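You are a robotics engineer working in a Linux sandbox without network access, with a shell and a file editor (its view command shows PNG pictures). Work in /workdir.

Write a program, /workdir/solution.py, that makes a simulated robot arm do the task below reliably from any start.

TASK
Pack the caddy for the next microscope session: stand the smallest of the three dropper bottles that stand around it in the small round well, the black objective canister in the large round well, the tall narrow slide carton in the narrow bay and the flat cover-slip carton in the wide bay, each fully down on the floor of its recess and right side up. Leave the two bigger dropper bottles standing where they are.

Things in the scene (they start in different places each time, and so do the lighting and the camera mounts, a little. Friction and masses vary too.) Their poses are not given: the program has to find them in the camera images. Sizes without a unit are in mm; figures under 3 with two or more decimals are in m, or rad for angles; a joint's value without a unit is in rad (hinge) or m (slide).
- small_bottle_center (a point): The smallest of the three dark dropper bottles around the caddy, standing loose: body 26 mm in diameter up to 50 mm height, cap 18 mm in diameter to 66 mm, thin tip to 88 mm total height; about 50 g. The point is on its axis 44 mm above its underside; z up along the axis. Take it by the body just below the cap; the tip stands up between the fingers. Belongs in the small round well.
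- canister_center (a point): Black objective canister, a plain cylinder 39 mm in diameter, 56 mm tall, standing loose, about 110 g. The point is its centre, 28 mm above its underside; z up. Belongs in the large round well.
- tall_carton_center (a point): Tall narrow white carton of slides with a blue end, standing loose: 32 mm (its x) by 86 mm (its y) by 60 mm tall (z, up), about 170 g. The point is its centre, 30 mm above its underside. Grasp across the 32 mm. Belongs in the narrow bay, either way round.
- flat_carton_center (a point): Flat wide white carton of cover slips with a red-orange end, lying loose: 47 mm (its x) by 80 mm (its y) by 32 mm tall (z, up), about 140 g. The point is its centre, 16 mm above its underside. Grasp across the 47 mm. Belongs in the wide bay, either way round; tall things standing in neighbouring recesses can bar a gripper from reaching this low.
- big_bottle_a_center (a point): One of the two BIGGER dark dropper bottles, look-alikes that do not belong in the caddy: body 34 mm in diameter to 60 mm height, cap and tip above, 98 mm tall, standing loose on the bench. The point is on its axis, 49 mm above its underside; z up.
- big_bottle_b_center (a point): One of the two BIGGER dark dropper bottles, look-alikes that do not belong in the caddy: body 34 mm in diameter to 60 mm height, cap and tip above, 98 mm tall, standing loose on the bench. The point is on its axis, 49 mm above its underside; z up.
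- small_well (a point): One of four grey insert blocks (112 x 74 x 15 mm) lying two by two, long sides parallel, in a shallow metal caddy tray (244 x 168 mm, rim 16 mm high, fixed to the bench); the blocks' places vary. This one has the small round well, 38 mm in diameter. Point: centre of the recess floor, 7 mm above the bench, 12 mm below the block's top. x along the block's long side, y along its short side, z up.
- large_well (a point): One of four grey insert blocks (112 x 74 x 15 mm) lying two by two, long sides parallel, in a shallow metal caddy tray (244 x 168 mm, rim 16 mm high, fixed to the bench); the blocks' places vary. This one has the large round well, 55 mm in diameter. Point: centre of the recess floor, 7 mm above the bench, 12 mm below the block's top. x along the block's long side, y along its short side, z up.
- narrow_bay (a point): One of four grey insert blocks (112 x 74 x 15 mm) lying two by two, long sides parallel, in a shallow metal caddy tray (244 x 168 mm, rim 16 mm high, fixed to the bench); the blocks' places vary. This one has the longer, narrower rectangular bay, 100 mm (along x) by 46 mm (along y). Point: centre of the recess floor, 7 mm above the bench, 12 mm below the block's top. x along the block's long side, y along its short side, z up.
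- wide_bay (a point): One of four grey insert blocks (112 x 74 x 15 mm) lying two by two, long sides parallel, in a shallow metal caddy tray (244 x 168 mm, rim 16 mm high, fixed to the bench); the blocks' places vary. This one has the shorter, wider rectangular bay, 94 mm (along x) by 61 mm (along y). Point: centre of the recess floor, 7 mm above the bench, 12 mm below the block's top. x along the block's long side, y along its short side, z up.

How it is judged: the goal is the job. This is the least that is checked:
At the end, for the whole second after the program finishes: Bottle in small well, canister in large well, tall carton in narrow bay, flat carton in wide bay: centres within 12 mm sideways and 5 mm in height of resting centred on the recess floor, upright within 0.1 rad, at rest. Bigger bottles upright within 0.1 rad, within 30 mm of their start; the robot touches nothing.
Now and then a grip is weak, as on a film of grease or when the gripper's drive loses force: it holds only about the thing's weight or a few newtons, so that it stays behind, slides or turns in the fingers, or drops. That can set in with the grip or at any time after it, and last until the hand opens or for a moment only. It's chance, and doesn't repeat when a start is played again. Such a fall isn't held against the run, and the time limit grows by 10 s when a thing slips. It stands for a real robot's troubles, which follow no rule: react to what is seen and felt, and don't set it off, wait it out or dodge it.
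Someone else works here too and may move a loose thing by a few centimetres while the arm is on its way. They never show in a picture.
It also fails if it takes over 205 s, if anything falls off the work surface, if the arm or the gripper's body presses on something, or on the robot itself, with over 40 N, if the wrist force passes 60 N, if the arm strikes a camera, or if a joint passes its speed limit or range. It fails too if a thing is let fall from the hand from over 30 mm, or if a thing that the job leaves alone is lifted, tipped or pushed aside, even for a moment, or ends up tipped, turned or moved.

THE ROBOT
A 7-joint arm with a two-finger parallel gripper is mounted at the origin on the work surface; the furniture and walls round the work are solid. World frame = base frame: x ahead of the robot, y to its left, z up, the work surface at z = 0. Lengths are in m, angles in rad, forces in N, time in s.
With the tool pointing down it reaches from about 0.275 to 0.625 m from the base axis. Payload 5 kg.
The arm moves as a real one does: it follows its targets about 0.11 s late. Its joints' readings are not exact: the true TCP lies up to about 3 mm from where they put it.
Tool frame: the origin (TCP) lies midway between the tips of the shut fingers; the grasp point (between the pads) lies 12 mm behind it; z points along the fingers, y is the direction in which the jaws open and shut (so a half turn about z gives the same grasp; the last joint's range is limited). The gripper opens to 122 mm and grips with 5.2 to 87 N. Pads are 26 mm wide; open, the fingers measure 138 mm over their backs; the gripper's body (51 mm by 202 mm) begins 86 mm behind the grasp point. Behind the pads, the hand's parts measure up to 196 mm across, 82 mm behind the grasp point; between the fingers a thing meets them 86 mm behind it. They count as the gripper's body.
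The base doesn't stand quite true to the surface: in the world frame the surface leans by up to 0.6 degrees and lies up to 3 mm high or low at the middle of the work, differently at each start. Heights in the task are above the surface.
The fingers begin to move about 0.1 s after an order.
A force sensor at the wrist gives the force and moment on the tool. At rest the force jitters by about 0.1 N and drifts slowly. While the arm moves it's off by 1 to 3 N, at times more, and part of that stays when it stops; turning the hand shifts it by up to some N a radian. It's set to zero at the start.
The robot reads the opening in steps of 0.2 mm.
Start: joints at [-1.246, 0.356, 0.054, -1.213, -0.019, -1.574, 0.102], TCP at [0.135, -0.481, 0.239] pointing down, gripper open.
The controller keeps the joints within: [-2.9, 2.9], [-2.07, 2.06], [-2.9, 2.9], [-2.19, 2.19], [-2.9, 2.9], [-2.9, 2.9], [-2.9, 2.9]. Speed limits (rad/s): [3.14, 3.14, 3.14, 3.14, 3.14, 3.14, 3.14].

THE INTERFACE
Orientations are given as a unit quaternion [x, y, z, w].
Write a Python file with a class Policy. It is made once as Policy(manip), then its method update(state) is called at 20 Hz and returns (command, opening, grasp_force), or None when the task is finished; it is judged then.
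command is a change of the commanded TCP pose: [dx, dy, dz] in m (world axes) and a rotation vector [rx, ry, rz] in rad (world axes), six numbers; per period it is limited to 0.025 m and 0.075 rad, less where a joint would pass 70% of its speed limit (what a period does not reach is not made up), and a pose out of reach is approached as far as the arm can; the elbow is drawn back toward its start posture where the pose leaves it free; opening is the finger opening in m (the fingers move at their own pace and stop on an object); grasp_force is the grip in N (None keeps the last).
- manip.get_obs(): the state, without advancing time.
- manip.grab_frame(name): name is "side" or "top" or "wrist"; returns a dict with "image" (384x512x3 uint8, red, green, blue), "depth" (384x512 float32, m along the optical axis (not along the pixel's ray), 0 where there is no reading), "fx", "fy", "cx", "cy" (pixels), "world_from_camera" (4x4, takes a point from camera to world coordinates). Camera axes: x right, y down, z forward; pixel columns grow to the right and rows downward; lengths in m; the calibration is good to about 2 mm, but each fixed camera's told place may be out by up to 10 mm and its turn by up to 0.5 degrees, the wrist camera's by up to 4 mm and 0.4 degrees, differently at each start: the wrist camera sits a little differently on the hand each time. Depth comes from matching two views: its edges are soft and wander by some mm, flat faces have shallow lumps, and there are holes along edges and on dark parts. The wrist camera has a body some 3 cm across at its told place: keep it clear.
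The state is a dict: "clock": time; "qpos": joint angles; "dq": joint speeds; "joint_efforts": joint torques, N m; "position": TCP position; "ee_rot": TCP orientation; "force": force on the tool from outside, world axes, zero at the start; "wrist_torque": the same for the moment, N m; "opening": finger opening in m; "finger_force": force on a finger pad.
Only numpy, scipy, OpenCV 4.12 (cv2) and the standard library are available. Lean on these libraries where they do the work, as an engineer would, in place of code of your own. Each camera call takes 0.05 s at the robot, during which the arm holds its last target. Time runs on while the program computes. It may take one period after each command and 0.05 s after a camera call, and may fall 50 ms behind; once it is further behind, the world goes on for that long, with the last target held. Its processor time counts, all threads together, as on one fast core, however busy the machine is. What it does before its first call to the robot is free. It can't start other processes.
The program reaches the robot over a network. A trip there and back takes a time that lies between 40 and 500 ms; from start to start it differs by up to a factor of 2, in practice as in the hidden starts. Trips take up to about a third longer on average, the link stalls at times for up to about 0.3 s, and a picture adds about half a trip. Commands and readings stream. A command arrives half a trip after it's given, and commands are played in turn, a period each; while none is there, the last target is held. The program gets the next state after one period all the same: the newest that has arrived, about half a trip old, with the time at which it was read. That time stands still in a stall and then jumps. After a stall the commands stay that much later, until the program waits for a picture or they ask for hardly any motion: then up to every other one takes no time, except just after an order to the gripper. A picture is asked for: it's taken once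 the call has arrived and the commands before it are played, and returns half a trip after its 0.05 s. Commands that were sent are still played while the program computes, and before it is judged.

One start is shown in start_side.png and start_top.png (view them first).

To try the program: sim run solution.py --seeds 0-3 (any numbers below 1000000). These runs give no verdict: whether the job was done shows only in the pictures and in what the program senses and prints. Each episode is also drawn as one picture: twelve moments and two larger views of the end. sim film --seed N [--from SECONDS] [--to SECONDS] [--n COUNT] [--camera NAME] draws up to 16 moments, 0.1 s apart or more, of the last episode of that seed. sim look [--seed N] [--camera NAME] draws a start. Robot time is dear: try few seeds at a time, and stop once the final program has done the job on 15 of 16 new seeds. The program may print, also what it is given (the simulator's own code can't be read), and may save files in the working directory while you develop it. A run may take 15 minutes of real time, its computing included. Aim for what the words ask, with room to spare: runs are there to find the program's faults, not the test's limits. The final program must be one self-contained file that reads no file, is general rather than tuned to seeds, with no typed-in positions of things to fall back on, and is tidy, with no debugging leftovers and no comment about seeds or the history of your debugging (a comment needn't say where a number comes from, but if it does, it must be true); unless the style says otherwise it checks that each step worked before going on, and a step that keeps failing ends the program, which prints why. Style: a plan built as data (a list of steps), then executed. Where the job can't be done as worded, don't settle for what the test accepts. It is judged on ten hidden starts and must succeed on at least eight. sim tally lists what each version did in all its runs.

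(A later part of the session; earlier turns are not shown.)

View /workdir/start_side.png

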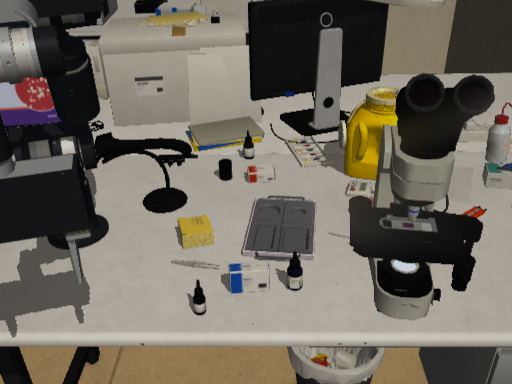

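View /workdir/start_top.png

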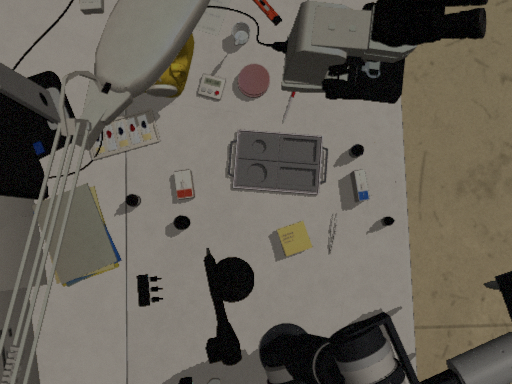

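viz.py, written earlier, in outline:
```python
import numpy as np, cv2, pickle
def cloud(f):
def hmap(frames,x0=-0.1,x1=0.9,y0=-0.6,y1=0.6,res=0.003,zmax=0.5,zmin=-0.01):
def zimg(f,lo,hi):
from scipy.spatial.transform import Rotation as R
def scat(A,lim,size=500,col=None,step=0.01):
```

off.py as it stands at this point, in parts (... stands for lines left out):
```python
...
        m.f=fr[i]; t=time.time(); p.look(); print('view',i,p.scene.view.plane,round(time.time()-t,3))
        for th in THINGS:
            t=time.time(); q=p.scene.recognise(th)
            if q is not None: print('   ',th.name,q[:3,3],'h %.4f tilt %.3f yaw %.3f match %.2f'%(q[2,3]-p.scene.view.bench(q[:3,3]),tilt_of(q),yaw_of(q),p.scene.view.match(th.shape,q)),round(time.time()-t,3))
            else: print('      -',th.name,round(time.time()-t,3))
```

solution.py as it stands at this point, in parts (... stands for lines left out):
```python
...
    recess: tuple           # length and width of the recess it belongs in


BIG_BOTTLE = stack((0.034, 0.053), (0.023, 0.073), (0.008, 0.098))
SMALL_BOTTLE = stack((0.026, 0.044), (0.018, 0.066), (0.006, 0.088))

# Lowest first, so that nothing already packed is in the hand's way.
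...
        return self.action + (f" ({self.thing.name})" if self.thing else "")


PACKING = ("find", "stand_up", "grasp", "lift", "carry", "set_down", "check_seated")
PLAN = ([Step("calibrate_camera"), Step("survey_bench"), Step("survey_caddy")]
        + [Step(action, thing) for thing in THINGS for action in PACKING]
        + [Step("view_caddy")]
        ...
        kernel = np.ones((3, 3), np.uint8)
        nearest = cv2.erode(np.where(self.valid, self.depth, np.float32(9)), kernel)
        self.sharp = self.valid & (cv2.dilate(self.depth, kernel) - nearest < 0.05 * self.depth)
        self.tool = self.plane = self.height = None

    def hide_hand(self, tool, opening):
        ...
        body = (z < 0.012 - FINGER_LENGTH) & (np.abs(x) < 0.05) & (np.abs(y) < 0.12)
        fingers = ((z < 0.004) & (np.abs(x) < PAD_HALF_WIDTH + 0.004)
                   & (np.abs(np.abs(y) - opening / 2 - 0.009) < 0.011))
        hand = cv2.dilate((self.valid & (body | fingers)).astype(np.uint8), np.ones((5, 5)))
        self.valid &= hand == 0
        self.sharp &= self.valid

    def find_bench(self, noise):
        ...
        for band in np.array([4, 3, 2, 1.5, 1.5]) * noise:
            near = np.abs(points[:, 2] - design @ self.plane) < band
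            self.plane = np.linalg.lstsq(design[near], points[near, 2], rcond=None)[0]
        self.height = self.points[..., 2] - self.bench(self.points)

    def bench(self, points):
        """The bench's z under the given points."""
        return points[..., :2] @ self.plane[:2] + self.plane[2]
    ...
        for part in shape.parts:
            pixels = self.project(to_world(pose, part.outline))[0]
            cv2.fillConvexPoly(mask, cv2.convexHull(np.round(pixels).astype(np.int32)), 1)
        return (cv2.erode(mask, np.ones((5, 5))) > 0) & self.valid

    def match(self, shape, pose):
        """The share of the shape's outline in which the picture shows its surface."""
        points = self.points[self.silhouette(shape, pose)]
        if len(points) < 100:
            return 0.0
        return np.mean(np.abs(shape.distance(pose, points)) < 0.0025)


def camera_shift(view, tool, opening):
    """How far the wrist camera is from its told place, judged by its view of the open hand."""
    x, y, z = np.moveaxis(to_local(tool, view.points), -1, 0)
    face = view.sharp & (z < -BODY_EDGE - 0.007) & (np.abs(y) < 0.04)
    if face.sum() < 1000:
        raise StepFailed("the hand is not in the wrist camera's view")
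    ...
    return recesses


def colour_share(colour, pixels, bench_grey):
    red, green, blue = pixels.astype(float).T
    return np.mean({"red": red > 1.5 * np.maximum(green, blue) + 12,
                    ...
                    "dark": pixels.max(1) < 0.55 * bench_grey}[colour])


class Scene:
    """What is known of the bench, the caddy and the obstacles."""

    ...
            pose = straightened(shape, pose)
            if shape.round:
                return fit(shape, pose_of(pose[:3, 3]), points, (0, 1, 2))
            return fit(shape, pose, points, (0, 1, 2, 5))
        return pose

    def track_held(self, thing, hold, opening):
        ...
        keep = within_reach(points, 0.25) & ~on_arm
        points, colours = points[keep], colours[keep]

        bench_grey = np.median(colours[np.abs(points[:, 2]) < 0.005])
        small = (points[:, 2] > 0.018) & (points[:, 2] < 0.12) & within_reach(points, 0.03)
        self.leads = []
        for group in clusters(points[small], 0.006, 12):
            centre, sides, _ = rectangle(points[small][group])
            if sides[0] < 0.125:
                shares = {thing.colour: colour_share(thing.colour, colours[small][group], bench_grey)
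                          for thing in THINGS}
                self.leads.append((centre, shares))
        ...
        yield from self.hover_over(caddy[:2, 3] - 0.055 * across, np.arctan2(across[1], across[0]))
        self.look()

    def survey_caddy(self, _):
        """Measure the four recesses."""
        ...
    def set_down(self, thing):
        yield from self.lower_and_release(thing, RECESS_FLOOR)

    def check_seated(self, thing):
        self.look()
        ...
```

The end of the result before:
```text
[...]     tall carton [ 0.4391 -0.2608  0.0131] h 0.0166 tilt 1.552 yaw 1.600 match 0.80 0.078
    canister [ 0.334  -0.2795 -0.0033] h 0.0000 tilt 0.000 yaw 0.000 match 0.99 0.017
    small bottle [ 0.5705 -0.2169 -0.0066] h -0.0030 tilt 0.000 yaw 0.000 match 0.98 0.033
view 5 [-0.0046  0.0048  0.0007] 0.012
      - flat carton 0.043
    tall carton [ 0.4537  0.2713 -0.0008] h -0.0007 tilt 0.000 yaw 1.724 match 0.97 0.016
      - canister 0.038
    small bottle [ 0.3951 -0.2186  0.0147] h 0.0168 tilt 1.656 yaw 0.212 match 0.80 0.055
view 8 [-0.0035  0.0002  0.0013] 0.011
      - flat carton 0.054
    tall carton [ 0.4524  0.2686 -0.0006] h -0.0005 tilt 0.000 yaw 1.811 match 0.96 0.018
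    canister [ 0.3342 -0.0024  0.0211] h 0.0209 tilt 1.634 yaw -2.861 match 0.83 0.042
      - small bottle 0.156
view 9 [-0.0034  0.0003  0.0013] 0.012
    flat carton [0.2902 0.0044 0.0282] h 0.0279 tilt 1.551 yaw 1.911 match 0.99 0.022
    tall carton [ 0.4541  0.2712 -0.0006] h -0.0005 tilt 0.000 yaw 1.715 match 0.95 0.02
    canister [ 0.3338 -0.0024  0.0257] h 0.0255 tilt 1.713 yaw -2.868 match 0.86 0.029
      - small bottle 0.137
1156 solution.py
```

```bash
cd /workdir; python3 - <<'E'
s=open('solution.py').read()
def rep(a,b):
    global s
    assert s.count(a)==1,a
    s=s.replace(a,b)
rep('''BIG_BOTTLE = stack((0.034, 0.053), (0.023, 0.073), (0.008, 0.098))
SMALL_BOTTLE = stack((0.026, 0.044), (0.018, 0.066), (0.006, 0.088))''','''# Body, cap and tip as the depth camera shows them, with their edges rounded off.
BIG_BOTTLE = stack((0.034, 0.051), (0.023, 0.071), (0.008, 0.096))
SMALL_BOTTLE = stack((0.026, 0.041), (0.018, 0.063), (0.006, 0.086))''')
rep('''        return (cv2.erode(mask, np.ones((5, 5))) > 0) & self.valid
''','''        return (cv2.erode(mask, np.ones((5, 5))) > 0) & self.valid

    def shows_whole(self, shape, pose):
        """Whether nearly all of the shape is inside the picture and clear of the hand."""
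        pixels = np.round(self.project(to_world(pose, shape.outline))[0]).astype(int)
        inside = np.all((pixels >= 0) & (pixels < self.depth.shape[::-1]), axis=1)
        return np.sum(~self.hand[tuple(pixels[inside].T[::-1])]) > 0.7 * len(pixels)

    def colour_share(self, colour, pixels):
        red, green, blue = pixels.astype(float).T
        return np.mean({"red": red > 1.5 * np.maximum(green, blue) + 12,
                        "blue": blue > 1.4 * red + 15,
                        "dark": pixels.max(1) < 0.55 * self.bench_grey}[colour])
''')
rep('''        hand = cv2.dilate((self.valid & (body | fingers)).astype(np.uint8), np.ones((5, 5)))
        self.valid &= hand == 0
''','''        hand = (self.valid & (body | fingers)).astype(np.uint8)
        self.hand = cv2.dilate(hand, np.ones((5, 5))) > 0
        self.valid &= ~self.hand
''')
rep("self.tool = self.plane = self.height = None","self.tool = self.hand = self.plane = self.height = self.bench_grey = None")
rep('''        self.height = self.points[..., 2] - self.bench(self.points)
''','''        self.height = self.points[..., 2] - self.bench(self.points)
        self.bench_grey = np.median(self.image[self.sharp & (np.abs(self.height) < noise)][::20])
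''')
a=s.index('def colour_share(colour, pixels, bench_grey)'); b=s.index('class Scene:')
s=s[:a]+s[b:]
rep("        bench_grey = np.median(colours[np.abs(points[:, 2]) < 0.005])\n","")
rep("colour_share(thing.colour, colours[small][group], bench_grey)","view.colour_share(thing.colour, colours[small][group])")
rep('''                if score > 0.7 and self.supported(shape, pose, 0.004) \\
                        and not self.bigger_bottle(shape, group, score):
                    return self.refined(shape, pose, group)
        return None
''','''                if score > 0.7 and self.plausible(thing, pose) \\
                        and not self.bigger_bottle(shape, group, score):
                    return self.refined(shape, pose, group)
        return None

    def plausible(self, thing, pose):
        view, shape = self.view, thing.shape
        share = view.colour_share(thing.colour, view.image[view.silhouette(shape, pose)])
        return (share > (0.2 if shape.round else 0.05) and view.shows_whole(shape, pose)
                and self.supported(shape, pose, 0.004))
''')
rep('''            return fit(shape, pose, points, (0, 1, 2, 5))
''','''            top = points[np.abs(points[:, 2] - shape.span(pose)[1]) < 0.003]
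            centre, sides, angle = rectangle(top)
            if np.abs(sides - shape.size[1::-1]).max() < 0.006:
                return yawed(angle + np.pi / 2, (*centre, pose[2, 3]))
''')
open('solution.py','w').write(s)
E
OMP_NUM_THREADS=1 python3 off.py | grep -v -e '^   \[' -e '  - ' -e array
cat > tail.py <<'E'

# ---- dev instrumentation
import pickle as _pk, os as _os, time as _time
np.set_printoptions(precision=4, suppress=True, linewidth=200)
_LOG=[]; _FR=[]; _EV=[]
def _wrap(name):
    f=getattr(Packer,name)
    def g(self,th):
        _EV.append((self.robot.clock,name,th.name if th else None))
        if name in ('find','grasp','carry','set_down','check_seated','survey_caddy'): print(f'{self.robot.clock:.1f} > {name}', th.name if th else '')
        yield from f(self,th)
    setattr(Packer,name,g)
for _n in {s.action for s in PLAN}: _wrap(_n)
_grab=Robot.grab
def _g(self,c):
    f=_grab(self,c); d=dict(f); d['st']=self.state; d['name']=c; d['ev']=_EV[-1]; d['order']=self.opening; _FR.append(d); return f
Robot.grab=_g
_ch=Packer.check_hold
def _c(self,th):
    b=self.hold; r=_ch(self,th)
    print(f'   hold[{len(_FR)-1}] d',np.round(1000*(th.shape.centre(self.hold)-th.shape.centre(b)),1),'turn %.3f'%r[1],'c',np.round(1000*th.shape.centre(self.hold),1),'match %.2f'%self.scene.view.match(th.shape,self.scene.pose[th]),'op %.1f ff %.1f'%(1000*self.robot.state['opening'],self.robot.state['finger_force']))
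    return r
Packer.check_hold=_c
_sf=Packer.seating_fault
def _s(self,th):
    r=_sf(self,th); p=self.scene.pose[th]
    l=np.linalg.inv(self.scene.recess[th])@p
    print(f'   seat[{len(_FR)-1}]',th.name,np.round(1000*l[:2,3],1),'h %.1f'%(1000*(p[2,3]-self.scene.view.bench(p[:3,3])-RECESS_FLOOR)),'tilt %.2f'%tilt_of(p),'' if th.shape.round else 'yaw %.3f'%((yaw_of(l)+np.pi/2)%np.pi-np.pi/2))
    return r
Packer.seating_fault=_s
_up=Policy.update
def _u(self,st):
    try: c=_up(self,st)
    except Exception:
        import traceback; print(traceback.format_exc()); c=None
    _LOG.append((st,self.robot.target,self.robot.opening,_EV[-1] if _EV else None))
    if c is None:
        n=f'data/r{int(_time.time()*10)%10**7}.pkl'; print('saved',n)
        sc=self.packer.scene
        _pk.dump((_FR,_LOG,dict(caddy=sc.caddy,recess={k.name:v for k,v in sc.recess.items()})),open(n,'wb'))
    return c
Policy.update=_u
E
cat solution.py tail.py > dev.py; sim run dev.py --seeds 1
```

```text
fk [0.0001 0.    ]
shift [0.    0.    0.001]
[0.5008 0.0039 0.    ] 4176
the recess for the flat carton is not to be seen
view 3 [ 0.0033  0.0115 -0.0038] 0.013
    tall carton [ 0.4355 -0.2157 -0.0054] h -0.0005 tilt 0.000 yaw 1.766 match 0.98 0.019
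    small bottle [ 0.5307 -0.1923 -0.0043] h -0.0000 tilt 0.000 yaw 0.000 match 0.97 0.08
view 4 [ 0.0027  0.0105 -0.0036] 0.015
    tall carton [ 0.4348 -0.2164 -0.005 ] h -0.0004 tilt 0.000 yaw 1.773 match 1.00 0.032
    small bottle [ 0.5305 -0.1926 -0.0042] h -0.0001 tilt 0.000 yaw 0.000 match 1.00 0.04
view 5 [ 0.0016  0.0068 -0.0045] 0.015
    flat carton [ 0.4562  0.2551 -0.0009] h 0.0010 tilt 0.000 yaw 1.661 match 0.99 0.04
view 8 [ 0.0031  0.002  -0.0054] 0.016
    flat carton [ 0.4553  0.2539 -0.0022] h 0.0012 tilt 0.000 yaw 1.694 match 1.00 0.042
    canister [ 0.3621  0.2674 -0.0036] h 0.0001 tilt 0.000 yaw 0.000 match 1.00 0.021
view 9 [ 0.0028  0.0021 -0.0053] 0.016
    flat carton [ 0.4553  0.254  -0.0022] h 0.0012 tilt 0.000 yaw 1.662 match 1.00 0.031
    canister [ 0.3618  0.2671 -0.0035] h 0.0002 tilt 0.000 yaw 0.000 match 1.00 0.019
fk [0.0001 0.    ]
shift [0.0016 0.003  0.    ]
[0.5136 0.0597 0.    ] 3721
0.09676647186279297
view 3 [-0.0147  0.0067  0.0073] 0.017
    tall carton [ 0.4441 -0.2105 -0.0011] h -0.0005 tilt 0.000 yaw 1.733 match 0.98 0.017
view 4 [-0.0154  0.0055  0.0075] 0.014
    tall carton [ 0.4439 -0.2109 -0.001 ] h -0.0005 tilt 0.000 yaw 1.686 match 0.98 0.032
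    canister [ 0.5461 -0.2027 -0.0021] h -0.0000 tilt 0.000 yaw 0.000 match 1.00 0.04
view 5 [-0.0166  0.0019  0.007 ] 0.016
    flat carton [0.4595 0.2552 0.0009] h 0.0011 tilt 0.000 yaw 1.581 match 0.98 0.032
view 8 [-0.0152 -0.0029  0.0065] 0.017
    flat carton [ 0.458   0.2546 -0.    ] h 0.0012 tilt 0.000 yaw 1.574 match 0.99 0.034
    small bottle [ 0.3563  0.2654 -0.0001] h -0.0004 tilt 0.000 yaw 0.000 match 0.99 0.041
view 9 [-0.0151 -0.0028  0.0064] 0.014
    flat carton [ 0.4584  0.2544 -0.    ] h 0.0012 tilt 0.000 yaw 1.574 match 0.99 0.03
    small bottle [0.3561 0.2652 0.0003] h 0.0000 tilt 0.000 yaw 0.000 match 0.97 0.038
fk [0.0001 0.    ]
shift [ 0.0032 -0.0005 -0.001 ]
[0.5101 0.0156 0.    ] 4214
0.07788324356079102
view 3 [-0.0027  0.0095 -0.    ] 0.013
    flat carton [ 0.4441 -0.2223 -0.0023] h 0.0010 tilt 0.000 yaw 1.600 match 0.99 0.018
    canister [ 0.3342 -0.2801 -0.0037] h -0.0001 tilt 0.000 yaw 0.000 match 0.99 0.038
view 4 [-0.0036  0.0087  0.0003] 0.013
    flat carton [ 0.4437 -0.2223 -0.0022] h 0.0010 tilt 0.000 yaw 1.580 match 0.99 0.029
    small bottle [ 0.5705 -0.2169 -0.0037] h -0.0001 tilt 0.000 yaw 0.000 match 0.97 0.039
view 5 [-0.0046  0.0048  0.0007] 0.015
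    tall carton [ 0.455   0.2703 -0.0008] h -0.0007 tilt 0.000 yaw 1.749 match 0.95 0.017
view 8 [-0.0035  0.0002  0.0013] 0.016
    tall carton [ 0.4525  0.2692 -0.0006] h -0.0004 tilt 0.000 yaw 1.745 match 0.99 0.017
view 9 [-0.0034  0.0003  0.0013] 0.018
    tall carton [ 0.4521  0.2695 -0.0007] h -0.0005 tilt 0.000 yaw 1.720 match 0.99 0.019
seed 1: ran (94.88 s, 2.2 s of it while the program computed)
  peaks (forces smoothed over 0.04 s; joint_speed as a share of its limit): {'wrist_N': 20.84, 'joint_speed': 0.56}
  printed:
    0.8 > survey_caddy 
    5.3 > find flat carton
    7.9 > grasp flat carton
       hold[6] d [-1.4  0.  -0. ] turn 0.000 c [-1.2  0.   0.3] match 1.00 op 46.1 ff 15.0
    14.3 > carry flat carton
       hold[7] d [ 0.4  0.  -0. ] turn 0.000 c [-0.8  0.   0.3] match 1.00 op 46.1 ff 15.0
    17.7 > set_down flat carton
    20.9 > check_seated flat carton
       seat[8] flat carton [-0.  -0.7] h 1.0 tilt 0.00 yaw -0.008
    21.4 > find tall carton
    24.5 > grasp tall carton
       hold[12] d [-0.8  0.   0.1] turn 0.000 c [  0.    0.  -10.4] match 0.99 op 29.9 ff 15.0
    31.1 > carry tall carton
       hold[13] d [ 0.2  0.  -0. ] turn 0.000 c [  0.2   0.  -10.4] match 0.99 op 29.9 ff 15.0
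    34.5 > set_down tall carton
    38.2 > check_seated tall carton
       seat[14] tall carton [0.  0.8] h -0.5 tilt 0.00 yaw 0.000
    38.8 > find canister
    42.7 > grasp canister
       hold[19] d [ 1.1 -0.  -1.5] turn 0.000 c [ 1.2 -0.  -9.5] match 1.00 op 38.8 ff 15.0
    52.3 > carry canister
       hold[20] d [-0.1 -0.  -0.1] turn 0.000 c [ 1.1 -0.  -9.6] match 1.00 op 38.8 ff 15.0
    56.5 > set_down canister
    61.1 > check_seated canister
       seat[21] canister [-0.4  0.7] h -0.1 tilt 0.00 
    61.6 > find small bottle
    69.7 s: find (small bottle) failed: the thing is nowhere to be seen
    69.7 > find small bottle
    73.0 > grasp small bottle
       hold[29] d [ 0.9  0.  -0. ] turn 0.000 c [  0.9   0.  -21. ] match 0.99 op 24.2 ff 15.0
    80.3 > carry small bottle
       hold[30] d [ 0.1 -0.   0.4] turn 0.000 c [  1.   -0.  -20.7] match 0.97 op 24.2 ff 15.0
    85.9 > set_down small bottle
    90.1 > check_seated small bottle
       seat[31] small bottle [-1.2  0.4] h -0.3 tilt 0.00 
       seat[32] flat carton [-0.2  0.5] h 1.1 tilt 0.00 yaw -0.002
       seat[32] tall carton [-0.8  1.4] h -0.5 tilt 0.00 yaw -0.014
       seat[32] canister [-0.1 -0.4] h -0.1 tilt 0.00 
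       seat[32] small bottle [-1.3 -0.7] h -0.4 tilt 0.00 
    93.3 s: the caddy is packed.
    saved data/r2197485.pkl
seed 1 drawn, picture: /workdir/pics/film_5_1.png
1 run
```

View /workdir/pics/film_5_1.png

```bash
cd /workdir; cat > sheet.py <<'E'
import sys
from viz import *
fr,log,ex=pickle.load(open(sys.argv[1],'rb'))
idx=[int(a) for a in sys.argv[2].split(',')] if len(sys.argv)>2 else range(len(fr))
dep=len(sys.argv)>3
ims=[]
for i in idx:
    f=fr[i]; im=f['image'][:300,:,::-1].copy(); cv2.putText(im,f"{i} {f['st']['clock']:.1f} {f['ev'][1]}",(5,295),0,0.6,(0,255,255),2); ims.append(im)
    if dep: ims.append(zimg(f,-0.01,0.12)[:300])
n=4 if len(ims)<=16 else 6
while len(ims)%n: ims.append(ims[0]*0)
m=np.vstack([np.hstack(ims[a:a+n]) for a in range(0,len(ims),n)])
cv2.imwrite('m.png',cv2.resize(m,None,fx=1900/m.shape[1],fy=1900/m.shape[1],interpolation=cv2.INTER_AREA))
E
cat > tr.py <<'E'
import sys
from viz import *
fr,log,ex=pickle.load(open(sys.argv[1],'rb'))
a,b=float(sys.argv[2]),float(sys.argv[3]); st=int(sys.argv[4]) if len(sys.argv)>4 else 1
for s,T,o,ev in [l for l in log if a<=l[0]['clock']<=b][::st]:
    print('%.2f'%s['clock'],ev[1],np.round(1000*s['position'],1),np.round(1000*T[:3,3],1),np.round(s['force'],1),'op %.1f/%.1f ff %.1f'%(1000*s['opening'],1000*o,s['finger_force']))
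E
python3 sheet.py data/r2197485.pkl; python3 tr.py data/r2197485.pkl 17.7 21 2;python3 tr.py data/r2197485.pkl 35 37.5 2; python3 tr.py data/r2197485.pkl 57 60.5 2; python3 tr.py data/r2197485.pkl 86.5 89.5 2; python3 -c "
from viz import *
fr,log,ex=pickle.load(open('data/r2197485.pkl','rb'))
for i,f in enumerate(fr): print(i,f['name'],'%.1f'%f['st']['clock'],f['ev'][1:],f['st']['position'],f['st']['qpos'][6].round(2))
print(sorted([(round(np.linalg.norm(l[0]['force']),1),round(l[0]['clock'],1)) for l in log])[-8:])"
```

View /workdir/m.png

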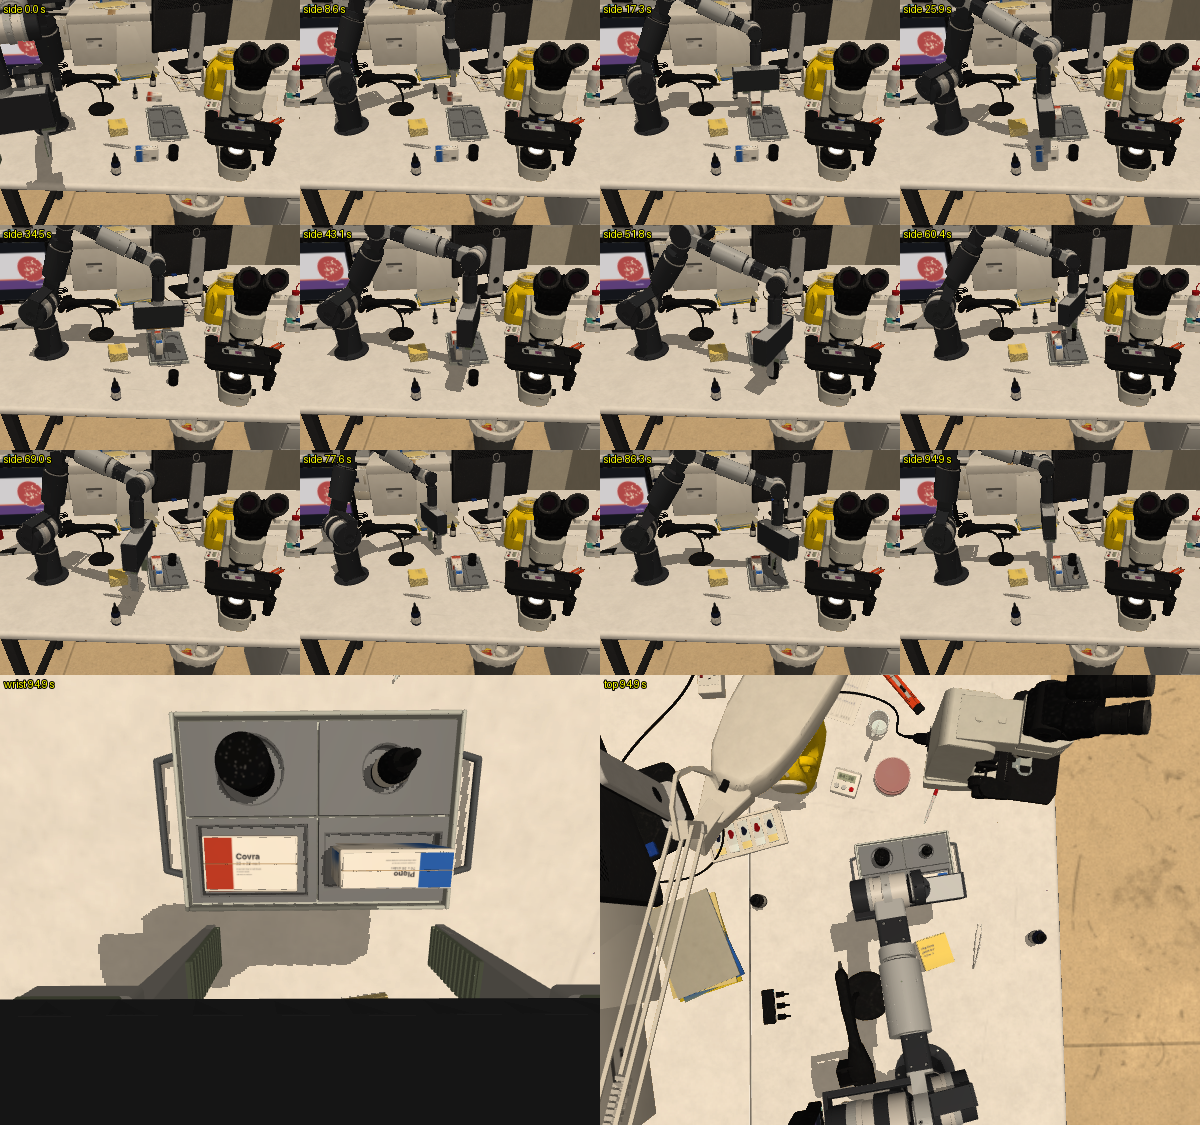

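```text
17.75 set_down [472.8  86.3  49.4] [472.7  86.7  49.4] [ 0.2  0.2 -0.9] op 46.1/40.0 ff 15.0
17.85 set_down [472.8  86.3  49.4] [472.7  86.7  48.7] [ 0.3  0.3 -0.9] op 46.1/40.0 ff 15.0
17.95 set_down [472.8  86.3  49.5] [472.7  86.7  46.7] [ 0.2  0.3 -0.9] op 46.1/40.0 ff 15.0
18.05 set_down [472.7  86.3  49.4] [472.7  86.7  43.8] [ 0.4  0.3 -1.1] op 46.1/40.0 ff 15.0
18.14 set_down [472.6  86.7  49.4] [472.7  86.7  40.2] [ 0.3  0.  -0.8] op 46.1/40.0 ff 15.0
18.25 set_down [472.8  86.8  49. ] [472.7  86.7  36.3] [ 0.4 -0.1 -0.4] op 46.1/40.0 ff 15.0
18.34 set_down [472.8  86.8  47.9] [472.7  86.7  32.4] [ 0.2 -0.  -0.4] op 46.1/40.0 ff 15.0
18.44 set_down [473.1  86.9  46.3] [472.7  86.7  28.9] [-0.2  0.1 -0.5] op 46.1/40.0 ff 15.0
18.53 set_down [473.6  87.1  44.6] [472.7  86.7  25.9] [-0.2  0.  -0.2] op 46.1/40.0 ff 15.0
18.65 set_down [473.7  87.1  40.3] [472.7  86.7  23.9] [ 0.3  0.  -0.8] op 46.1/40.0 ff 15.0
18.74 set_down [473.3  87.   36. ] [472.7  86.7  23.2] [ 0.  -0.4 -0.7] op 46.1/40.0 ff 15.0
18.85 set_down [473.   86.8  31.3] [472.7  86.7  23.2] [ 0.5  0.2 -0.5] op 46.1/40.0 ff 15.0
18.95 set_down [472.8  86.8  27.7] [472.7  86.7  23.2] [ 0.4 -0.3 -1. ] op 46.1/40.0 ff 15.0
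19.05 set_down [472.8  86.7  25.1] [472.7  86.7  23.2] [ 0.1 -0.1 -1.3] op 46.1/40.0 ff 15.0
19.14 set_down [472.7  86.8  24.1] [472.7  86.7  23.2] [-0.9  0.3  3.7] op 46.1/40.0 ff 15.0
19.25 set_down [472.7  87.   23.9] [472.7  86.7  23.2] [-1.8  1.   9.2] op 46.1/65.0 ff 15.0
19.35 set_down [472.8  87.   23.8] [472.7  86.7  23.2] [-2.9  1.4 13.7] op 46.1/65.0 ff 15.0
19.46 set_down [472.8  87.   23.7] [472.7  86.7  23.2] [-4.3  1.2 18.2] op 46.1/65.0 ff 15.1
19.55 set_down [472.9  87.1  23.5] [472.7  86.7  23.2] [-3.8  1.3 19.2] op 46.1/65.0 ff 15.1
19.64 set_down [473.9  87.1  21.5] [472.7  86.7  23.2] [-0.2  0.3 -2.1] op 49.5/65.0 ff 0.0
19.75 set_down [473.1  86.4  21.2] [472.7  86.7  23.2] [-0.3 -0.5 -0.1] op 62.2/65.0 ff 0.0
19.83 set_down [472.1  86.2  21. ] [472.7  86.7  26.3] [ 0.1 -0.3  0.4] op 64.5/65.0 ff 0.0
19.93 set_down [472.1  86.3  21.2] [472.7  86.7  33.8] [ 0.1 -0.3  0.5] op 65.0/65.0 ff 0.0
20.05 set_down [472.4  86.5  22. ] [472.7  86.7  43.2] [-0.1 -0.2  0.5] op 65.0/65.0 ff 0.0
20.14 set_down [472.6  86.6  22.5] [472.7  86.7  52. ] [-0.1  0.1  0.5] op 65.0/65.0 ff 0.0
20.22 set_down [473.   86.7  23.5] [472.7  86.7  57.6] [-0.   0.3  0.2] op 65.0/65.0 ff 0.0
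20.35 set_down [470.1  86.   29.1] [472.7  86.7  58.4] [ 0.1  0.1 -0.4] op 65.0/65.0 ff 0.0
20.45 set_down [471.   86.2  38.2] [472.7  86.7  58.4] [ 0.9  0.2 -0.3] op 65.0/65.0 ff 0.0
20.53 set_down [471.8  86.4  46.3] [472.7  86.7  58.4] [0.7 0.4 1.4] op 65.0/65.0 ff 0.0
20.65 set_down [472.5  86.6  54.9] [472.7  86.7  58.4] [ 0.2 -0.3  1.2] op 65.0/65.0 ff 0.0
20.75 set_down [472.6  86.7  57.8] [472.7  86.7  58.4] [-0.2 -0.1  1. ] op 65.0/65.0 ff 0.0
20.85 confirm [472.4  86.6  58.1] [472.7  86.7  58.4] [-0.2 -0.3  0.6] op 65.0/65.0 ff 0.0
35.01 set_down [485.2 -25.6  50.6] [486.5 -25.5  37.3] [-2.   1.4 -0.7] op 29.9/25.0 ff 15.0
35.09 set_down [486.2 -25.6  49.1] [486.5 -25.5  33.6] [-0.5  1.9 -0.6] op 29.9/25.0 ff 15.0
35.21 set_down [487.9 -25.5  46.3] [486.5 -25.5  30.3] [-1.1  1.9 -1.1] op 29.9/25.0 ff 15.0
35.29 set_down [488.5 -25.5  43.5] [486.5 -25.5  27.8] [-0.6  1.8 -1.3] op 29.9/25.0 ff 15.0
35.40 set_down [487.5 -25.5  38.7] [486.5 -25.5  26.4] [-1.   2.1 -1.4] op 29.9/25.0 ff 15.0
35.50 set_down [487.1 -25.5  34.8] [486.5 -25.5  26.2] [-0.6  1.5 -1. ] op 29.9/25.0 ff 15.0
35.58 set_down [486.9 -25.5  31.9] [486.5 -25.5  26.2] [-1.2  1.7 -1.3] op 29.9/25.0 ff 15.0
35.69 set_down [486.7 -25.5  28.9] [486.5 -25.5  26.2] [-0.6  2.  -0.8] op 29.9/25.0 ff 15.0
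35.79 set_down [486.6 -25.5  27.1] [486.5 -25.5  26.2] [-1.1  1.9 -0.9] op 29.9/25.0 ff 15.0
35.90 set_down [486.3 -25.5  26.3] [486.5 -25.5  26.2] [-1.   2.1 -0.8] op 29.9/25.0 ff 15.0
36.00 set_down [485.8 -25.5  25.9] [486.5 -25.5  26.2] [-1.2  1.9 -0.8] op 29.9/25.0 ff 15.0
36.10 set_down [485.6 -25.6  25.7] [486.5 -25.5  25.2] [-0.7  1.9  0.9] op 29.9/25.0 ff 15.0
36.20 set_down [485.5 -25.7  25.7] [486.5 -25.5  25.2] [-1.1  1.8  2.2] op 29.9/25.0 ff 15.0
36.30 set_down [485.6 -25.6  25.7] [486.5 -25.5  25.2] [-1.2  1.9  1.4] op 29.9/25.0 ff 15.0
36.38 set_down [485.6 -25.6  25.7] [486.5 -25.5  25.2] [-1.3  1.7  1.4] op 29.9/50.0 ff 15.0
36.49 set_down [485.8 -25.6  25.6] [486.5 -25.5  25.2] [-1.3  1.7  3.7] op 29.9/50.0 ff 15.0
36.60 set_down [485.9 -25.6  25.5] [486.5 -25.5  25.2] [-1.8  1.6  4.5] op 29.9/50.0 ff 15.0
36.69 set_down [485.9 -25.6  25.5] [486.5 -25.5  25.2] [-2.4  1.5  5.6] op 29.9/50.0 ff 15.0
36.80 set_down [486.2 -25.6  25.3] [486.5 -25.5  25.2] [-0.9  1.5  0.1] op 31.0/50.0 ff 0.0
36.90 set_down [486.2 -25.4  24.8] [486.5 -25.5  25.2] [-1.3  1.5  0.7] op 43.3/50.0 ff 0.0
37.00 set_down [486.5 -25.5  25. ] [486.5 -25.5  26.1] [-1.1  1.5  1.1] op 49.2/50.0 ff 0.0
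37.09 set_down [486.6 -25.5  25.1] [486.5 -25.5  32.4] [-1.   1.5  1.1] op 49.9/50.0 ff 0.0
37.20 set_down [486.7 -25.5  25.1] [486.5 -25.5  43. ] [-0.9  1.7  0.8] op 49.9/50.0 ff 0.0
37.30 set_down [486.8 -25.5  25.2] [486.5 -25.5  55.7] [-0.9  1.7  0.8] op 49.9/50.0 ff 0.0
37.41 set_down [487.3 -25.4  25.6] [486.5 -25.5  68.4] [-0.4  2.3  0.6] op 49.9/50.0 ff 0.0
37.48 set_down [486.5 -25.4  26.9] [486.5 -25.5  78.9] [-0.1  2.1  0. ] op 49.9/50.0 ff 0.0
57.01 set_down [546.4  97.   49. ] [546.4  97.   35.5] [0.3 1.1 0.1] op 38.8/32.0 ff 15.0
57.09 set_down [547.2  97.2  48. ] [546.4  97.   31.7] [ 0.6  1.3 -0. ] op 38.8/32.0 ff 15.0
57.20 set_down [547.2  97.2  44.9] [546.4  97.   28.5] [ 0.7  1.6 -0.3] op 38.8/32.0 ff 15.0
57.30 set_down [546.9  97.1  41.1] [546.4  97.   26. ] [ 1.1  1.2 -0.3] op 38.8/32.0 ff 15.0
57.41 set_down [546.6  97.1  36.9] [546.4  97.   24.6] [0.4 0.7 0.3] op 38.8/32.0 ff 15.0
57.48 set_down [546.5  97.1  34. ] [546.4  97.   24.4] [0.1 1.1 0.3] op 38.8/32.0 ff 15.0
57.61 set_down [546.4  97.   29.6] [546.4  97.   24.4] [ 0.5  1.2 -0.1] op 38.8/32.0 ff 15.0
57.70 set_down [546.4  97.   27.1] [546.4  97.   24.4] [ 0.8  1.1 -0.1] op 38.8/32.0 ff 15.0
57.80 set_down [546.4  97.   25.2] [546.4  97.   24.4] [ 1.1  1.2 -0.1] op 38.8/32.0 ff 15.0
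57.88 set_down [546.4  97.   24.7] [546.4  97.   24.4] [ 0.8  1.2 -0.1] op 38.8/32.0 ff 15.0
57.99 set_down [546.4  97.   24.5] [546.4  97.   23.4] [0.5 1.3 0.1] op 38.8/32.0 ff 15.0
58.08 set_down [546.3  97.   24.4] [546.4  97.   22.4] [0.5 1.2 0.2] op 38.8/32.0 ff 15.0
58.17 set_down [546.1  96.9  24.3] [546.4  97.   22.4] [0.6 1.2 0.2] op 38.8/32.0 ff 15.0
58.30 set_down [546.   96.9  24.2] [546.4  97.   22.4] [0.7 1.4 0. ] op 38.8/32.0 ff 15.0
58.39 set_down [546.1  96.8  23.9] [546.4  97.   22.4] [-0.   1.4  3. ] op 38.8/32.0 ff 15.0
58.50 set_down [546.2  96.9  23.9] [546.4  97.   22.4] [-2.1  1.6  8.9] op 38.8/32.0 ff 15.0
58.60 set_down [546.2  96.9  23.8] [546.4  97.   22.4] [-2.4  1.6 10.1] op 38.8/32.0 ff 15.0
58.70 set_down [546.2  96.9  23.8] [546.4  97.   22.4] [-2.3  1.5 10.3] op 38.8/32.0 ff 15.0
58.79 set_down [546.2  96.9  23.8] [546.4  97.   22.4] [-2.2  1.6 10.5] op 38.8/32.0 ff 15.0
58.90 set_down [546.2  96.9  23.8] [546.4  97.   22.4] [-2.   1.6 10.7] op 38.8/32.0 ff 15.0
59.00 set_down [546.2  96.9  23.8] [546.4  97.   22.4] [-2.   1.7 10.9] op 38.8/32.0 ff 15.0
59.10 set_down [546.2  96.8  23.8] [546.4  97.   22.4] [-1.9  1.7 11.2] op 38.8/32.0 ff 15.0
59.19 set_down [546.2  96.9  23.8] [546.4  97.   22.4] [-1.8  1.7 11.5] op 38.8/57.0 ff 15.0
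59.30 set_down [546.2  96.9  23.8] [546.4  97.   22.4] [-1.7  1.8 11.6] op 38.8/57.0 ff 15.0
59.40 set_down [546.2  96.9  23.8] [546.4  97.   22.4] [-1.5  1.9 11.9] op 38.8/57.0 ff 15.0
59.49 set_down [546.2  96.9  23.8] [546.4  97.   22.4] [-1.4  1.8 12.2] op 38.8/57.0 ff 15.0
59.60 set_down [546.2  96.9  23.8] [546.4  97.   22.4] [-0.9  1.9  8.4] op 39.0/57.0 ff 3.4
59.69 set_down [545.9  97.   22.2] [546.4  97.   22.4] [0.5 1.1 0.7] op 48.6/57.0 ff 0.0
59.80 set_down [545.8  96.9  21.9] [546.4  97.   23.3] [0.5 1.  0.7] op 56.1/57.0 ff 0.0
59.89 set_down [545.8  96.7  21.8] [546.4  97.   29.4] [0.8 1.  0.6] op 56.8/57.0 ff 0.0
60.00 set_down [545.7  96.8  21.8] [546.4  97.   39.7] [0.7 1.  0.6] op 57.0/57.0 ff 0.0
60.10 set_down [545.7  96.8  21.8] [546.4  97.   52. ] [0.6 0.9 0.5] op 57.0/57.0 ff 0.0
60.20 set_down [545.8  96.9  21.9] [546.4  97.   64.3] [0.3 0.7 0.1] op 57.0/57.0 ff 0.0
60.28 set_down [545.9  97.   23.4] [546.4  97.   74.6] [0.6 0.7 0.5] op 57.0/57.0 ff 0.0
60.41 set_down [544.9  96.6  32.4] [546.4  97.   80.7] [ 0.5  0.8 -0.7] op 57.0/57.0 ff 0.0
60.50 set_down [545.9  96.4  44.5] [546.4  97.   81.6] [0.7 0.3 0.1] op 57.0/57.0 ff 0.0
86.51 set_down [560.9 -16.7  51. ] [561.  -16.6  36. ] [0.  1.9 0.1] op 24.2/19.0 ff 15.0
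86.61 set_down [561.3 -16.7  49.6] [561.  -16.6  32.6] [-0.   1.3 -0.1] op 24.2/19.0 ff 15.0
86.68 set_down [561.8 -16.7  48.5] [561.  -16.6  30. ] [0.3 1.8 0.1] op 24.2/19.0 ff 15.0
86.81 set_down [562.1 -16.7  44.3] [561.  -16.6  28.5] [0.2 1.6 0.4] op 24.2/19.0 ff 15.0
86.90 set_down [561.7 -16.6  39.7] [561.  -16.6  28.3] [-0.2  1.3  0.2] op 24.2/19.0 ff 15.0
87.02 set_down [561.3 -16.7  34.6] [561.  -16.6  28.3] [0.2 1.4 0.4] op 24.2/19.0 ff 15.0
87.10 set_down [561.2 -16.7  31.8] [561.  -16.6  28.3] [-0.4  1.6  0.3] op 24.2/19.0 ff 15.0
87.21 set_down [561.1 -16.7  29.4] [561.  -16.6  28.3] [0.  1.8 0.4] op 24.2/19.0 ff 15.0
87.31 set_down [561.1 -16.7  28.7] [561.  -16.6  28.3] [-0.1  1.8  0.7] op 24.2/19.0 ff 15.0
87.42 set_down [561.1 -16.7  28.5] [561.  -16.6  27.3] [-0.1  1.8  0.8] op 24.2/19.0 ff 15.0
87.51 set_down [561.  -16.7  28.3] [561.  -16.6  26.8] [-0.   1.9  0.9] op 24.2/19.0 ff 15.0
87.62 set_down [561.  -16.7  28.2] [561.  -16.6  26.3] [0.1 2.  0.7] op 24.2/19.0 ff 15.0
87.72 set_down [561.  -16.8  28. ] [561.  -16.6  26.3] [-0.   1.9  0.8] op 24.2/19.0 ff 15.0
87.81 set_down [561.  -16.7  27.7] [561.  -16.6  26.3] [0.  2.2 0.9] op 24.2/19.0 ff 15.0
87.90 set_down [561.1 -16.7  27.5] [561.  -16.6  26.3] [-0.1  2.1  0.9] op 24.2/19.0 ff 15.0
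88.02 set_down [561.3 -16.7  27.3] [561.  -16.6  26.3] [-1.1  2.4  5.3] op 24.2/19.0 ff 15.0
88.11 set_down [561.3 -16.7  27.3] [561.  -16.6  26.3] [-1.5  2.1  6.7] op 24.2/44.0 ff 15.0
88.21 set_down [561.3 -16.7  27.3] [561.  -16.6  26.3] [-1.7  2.3  7.6] op 24.2/44.0 ff 15.0
88.31 set_down [561.3 -16.6  27.3] [561.  -16.6  26.3] [-2.   2.3  8.4] op 24.2/44.0 ff 15.0
88.40 set_down [561.4 -16.7  27.3] [561.  -16.6  26.3] [-2.1  2.2  9.2] op 24.2/44.0 ff 15.0
88.50 set_down [561.4 -16.6  27.2] [561.  -16.6  26.3] [-2.4  2.2  7.8] op 24.4/44.0 ff 4.9
88.58 set_down [561.5 -16.3  26.2] [561.  -16.6  26.3] [0.3 2.1 1. ] op 32.8/44.0 ff 0.0
88.72 set_down [561.2 -16.3  26.2] [561.  -16.6  27.3] [0.2 2.3 1.4] op 43.3/44.0 ff 0.0
88.81 set_down [561.  -16.6  26. ] [561.  -16.6  34.2] [0.  1.9 0.9] op 43.8/44.0 ff 0.0
88.92 set_down [560.9 -16.7  25.9] [561.  -16.6  46.1] [0.2 2.1 0.9] op 44.0/44.0 ff 0.0
89.01 set_down [560.9 -16.7  25.9] [561.  -16.6  61. ] [0.2 2.  0.9] op 44.0/44.0 ff 0.0
89.11 set_down [561.  -16.7  25.9] [561.  -16.6  76.9] [0.1 2.  0.9] op 44.0/44.0 ff 0.0
89.20 set_down [559.  -16.6  26.5] [561.  -16.6  91.8] [-0.4  2.3 -1.2] op 44.0/44.0 ff 0.0
89.29 set_down [557.6 -16.7  35.5] [561.  -16.6 103.6] [-0.3  1.5  0.2] op 44.0/44.0 ff 0.0
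89.42 set_down [559.7 -16.9  54.8] [561.  -16.6 110.5] [0.1 2.6 1.3] op 44.0/44.0 ff 0.0
0 wrist 0.3 ('calibrate_camera', None) [ 0.135  -0.479   0.2332] 0.1
1 top 0.8 ('survey_bench', None) [ 0.1351 -0.479   0.2332] 0.1
2 wrist 5.3 ('view_caddy', None) [0.4404 0.0394 0.1303] 0.11
3 wrist 7.9 ('find', 'flat carton') [0.4377 0.2581 0.125 ] 0.43
4 wrist 10.1 ('grasp', 'flat carton') [0.4574 0.2549 0.0501] 0.62
5 wrist 11.9 ('grasp', 'flat carton') [0.4585 0.254  0.0164] 0.61
6 wrist 14.3 ('lift', 'flat carton') [0.4592 0.2544 0.0487] 0.6
7 wrist 17.7 ('carry', 'flat carton') [0.4728 0.0863 0.0494] 1.65
8 wrist 21.3 ('check_seated', 'flat carton') [0.4732 0.0869 0.0588] 1.7
9 wrist 24.5 ('find', 'tall carton') [ 0.4227 -0.1908  0.125 ] -0.12
10 wrist 26.3 ('grasp', 'tall carton') [ 0.4437 -0.2111  0.0769] -0.48
11 wrist 28.6 ('grasp', 'tall carton') [ 0.4438 -0.2108  0.0188] -0.48
12 wrist 31.1 ('lift', 'tall carton') [ 0.4442 -0.211   0.0522] -0.48
13 wrist 34.5 ('carry', 'tall carton') [ 0.4865 -0.0253  0.0523] -1.58
14 wrist 38.7 ('check_seated', 'tall carton') [ 0.4866 -0.0255  0.0865] -1.64
15 wrist 42.7 ('find', 'canister') [ 0.5283 -0.1929  0.125 ] -0.13
16 wrist 44.9 ('grasp', 'canister') [ 0.5458 -0.2012  0.0724] -0.02
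17 wrist 47.2 ('grasp', 'canister') [ 0.546  -0.201   0.0707] 0.25
18 wrist 49.2 ('grasp', 'canister') [ 0.5462 -0.2009  0.018 ] 0.26
19 wrist 52.3 ('lift', 'canister') [ 0.5464 -0.201   0.0523] 0.27
20 wrist 56.5 ('carry', 'canister') [0.5459 0.0969 0.0501] 0.7
21 wrist 61.5 ('check_seated', 'canister') [0.5463 0.097  0.0814] 0.69
22 wrist 64.5 ('find', 'small bottle') [ 0.4348 -0.0115  0.1244] 0.08
23 wrist 67.2 ('find', 'small bottle') [ 0.5273 -0.1856  0.1242] -0.09
24 wrist 69.3 ('find', 'small bottle') [ 0.4226 -0.1907  0.1251] -0.13
25 top 69.7 ('find', 'small bottle') [ 0.4226 -0.1909  0.1251] -0.13
26 wrist 73.0 ('find', 'small bottle') [0.3475 0.2742 0.125 ] 0.48
27 wrist 75.2 ('grasp', 'small bottle') [0.3562 0.2642 0.1038] 0.24
28 wrist 77.7 ('grasp', 'small bottle') [0.3553 0.2637 0.0212] 0.22
29 wrist 80.3 ('lift', 'small bottle') [0.3566 0.2647 0.0545] 0.2
30 wrist 85.9 ('carry', 'small bottle') [ 0.5607 -0.0167  0.0521] -0.59
31 wrist 90.5 ('check_seated', 'small bottle') [ 0.561  -0.0167  0.1115] -0.57
32 wrist 93.1 ('view_caddy', None) [0.4424 0.0285 0.1249] 0.03
[(np.float64(12.2), 59.4), (np.float64(12.4), 59.5), (np.float64(12.4), 59.5), (np.float64(14.1), 19.4), (np.float64(16.4), 19.4), (np.float64(18.7), 19.5), (np.float64(19.6), 19.6), (np.float64(20.2), 19.5)]
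```

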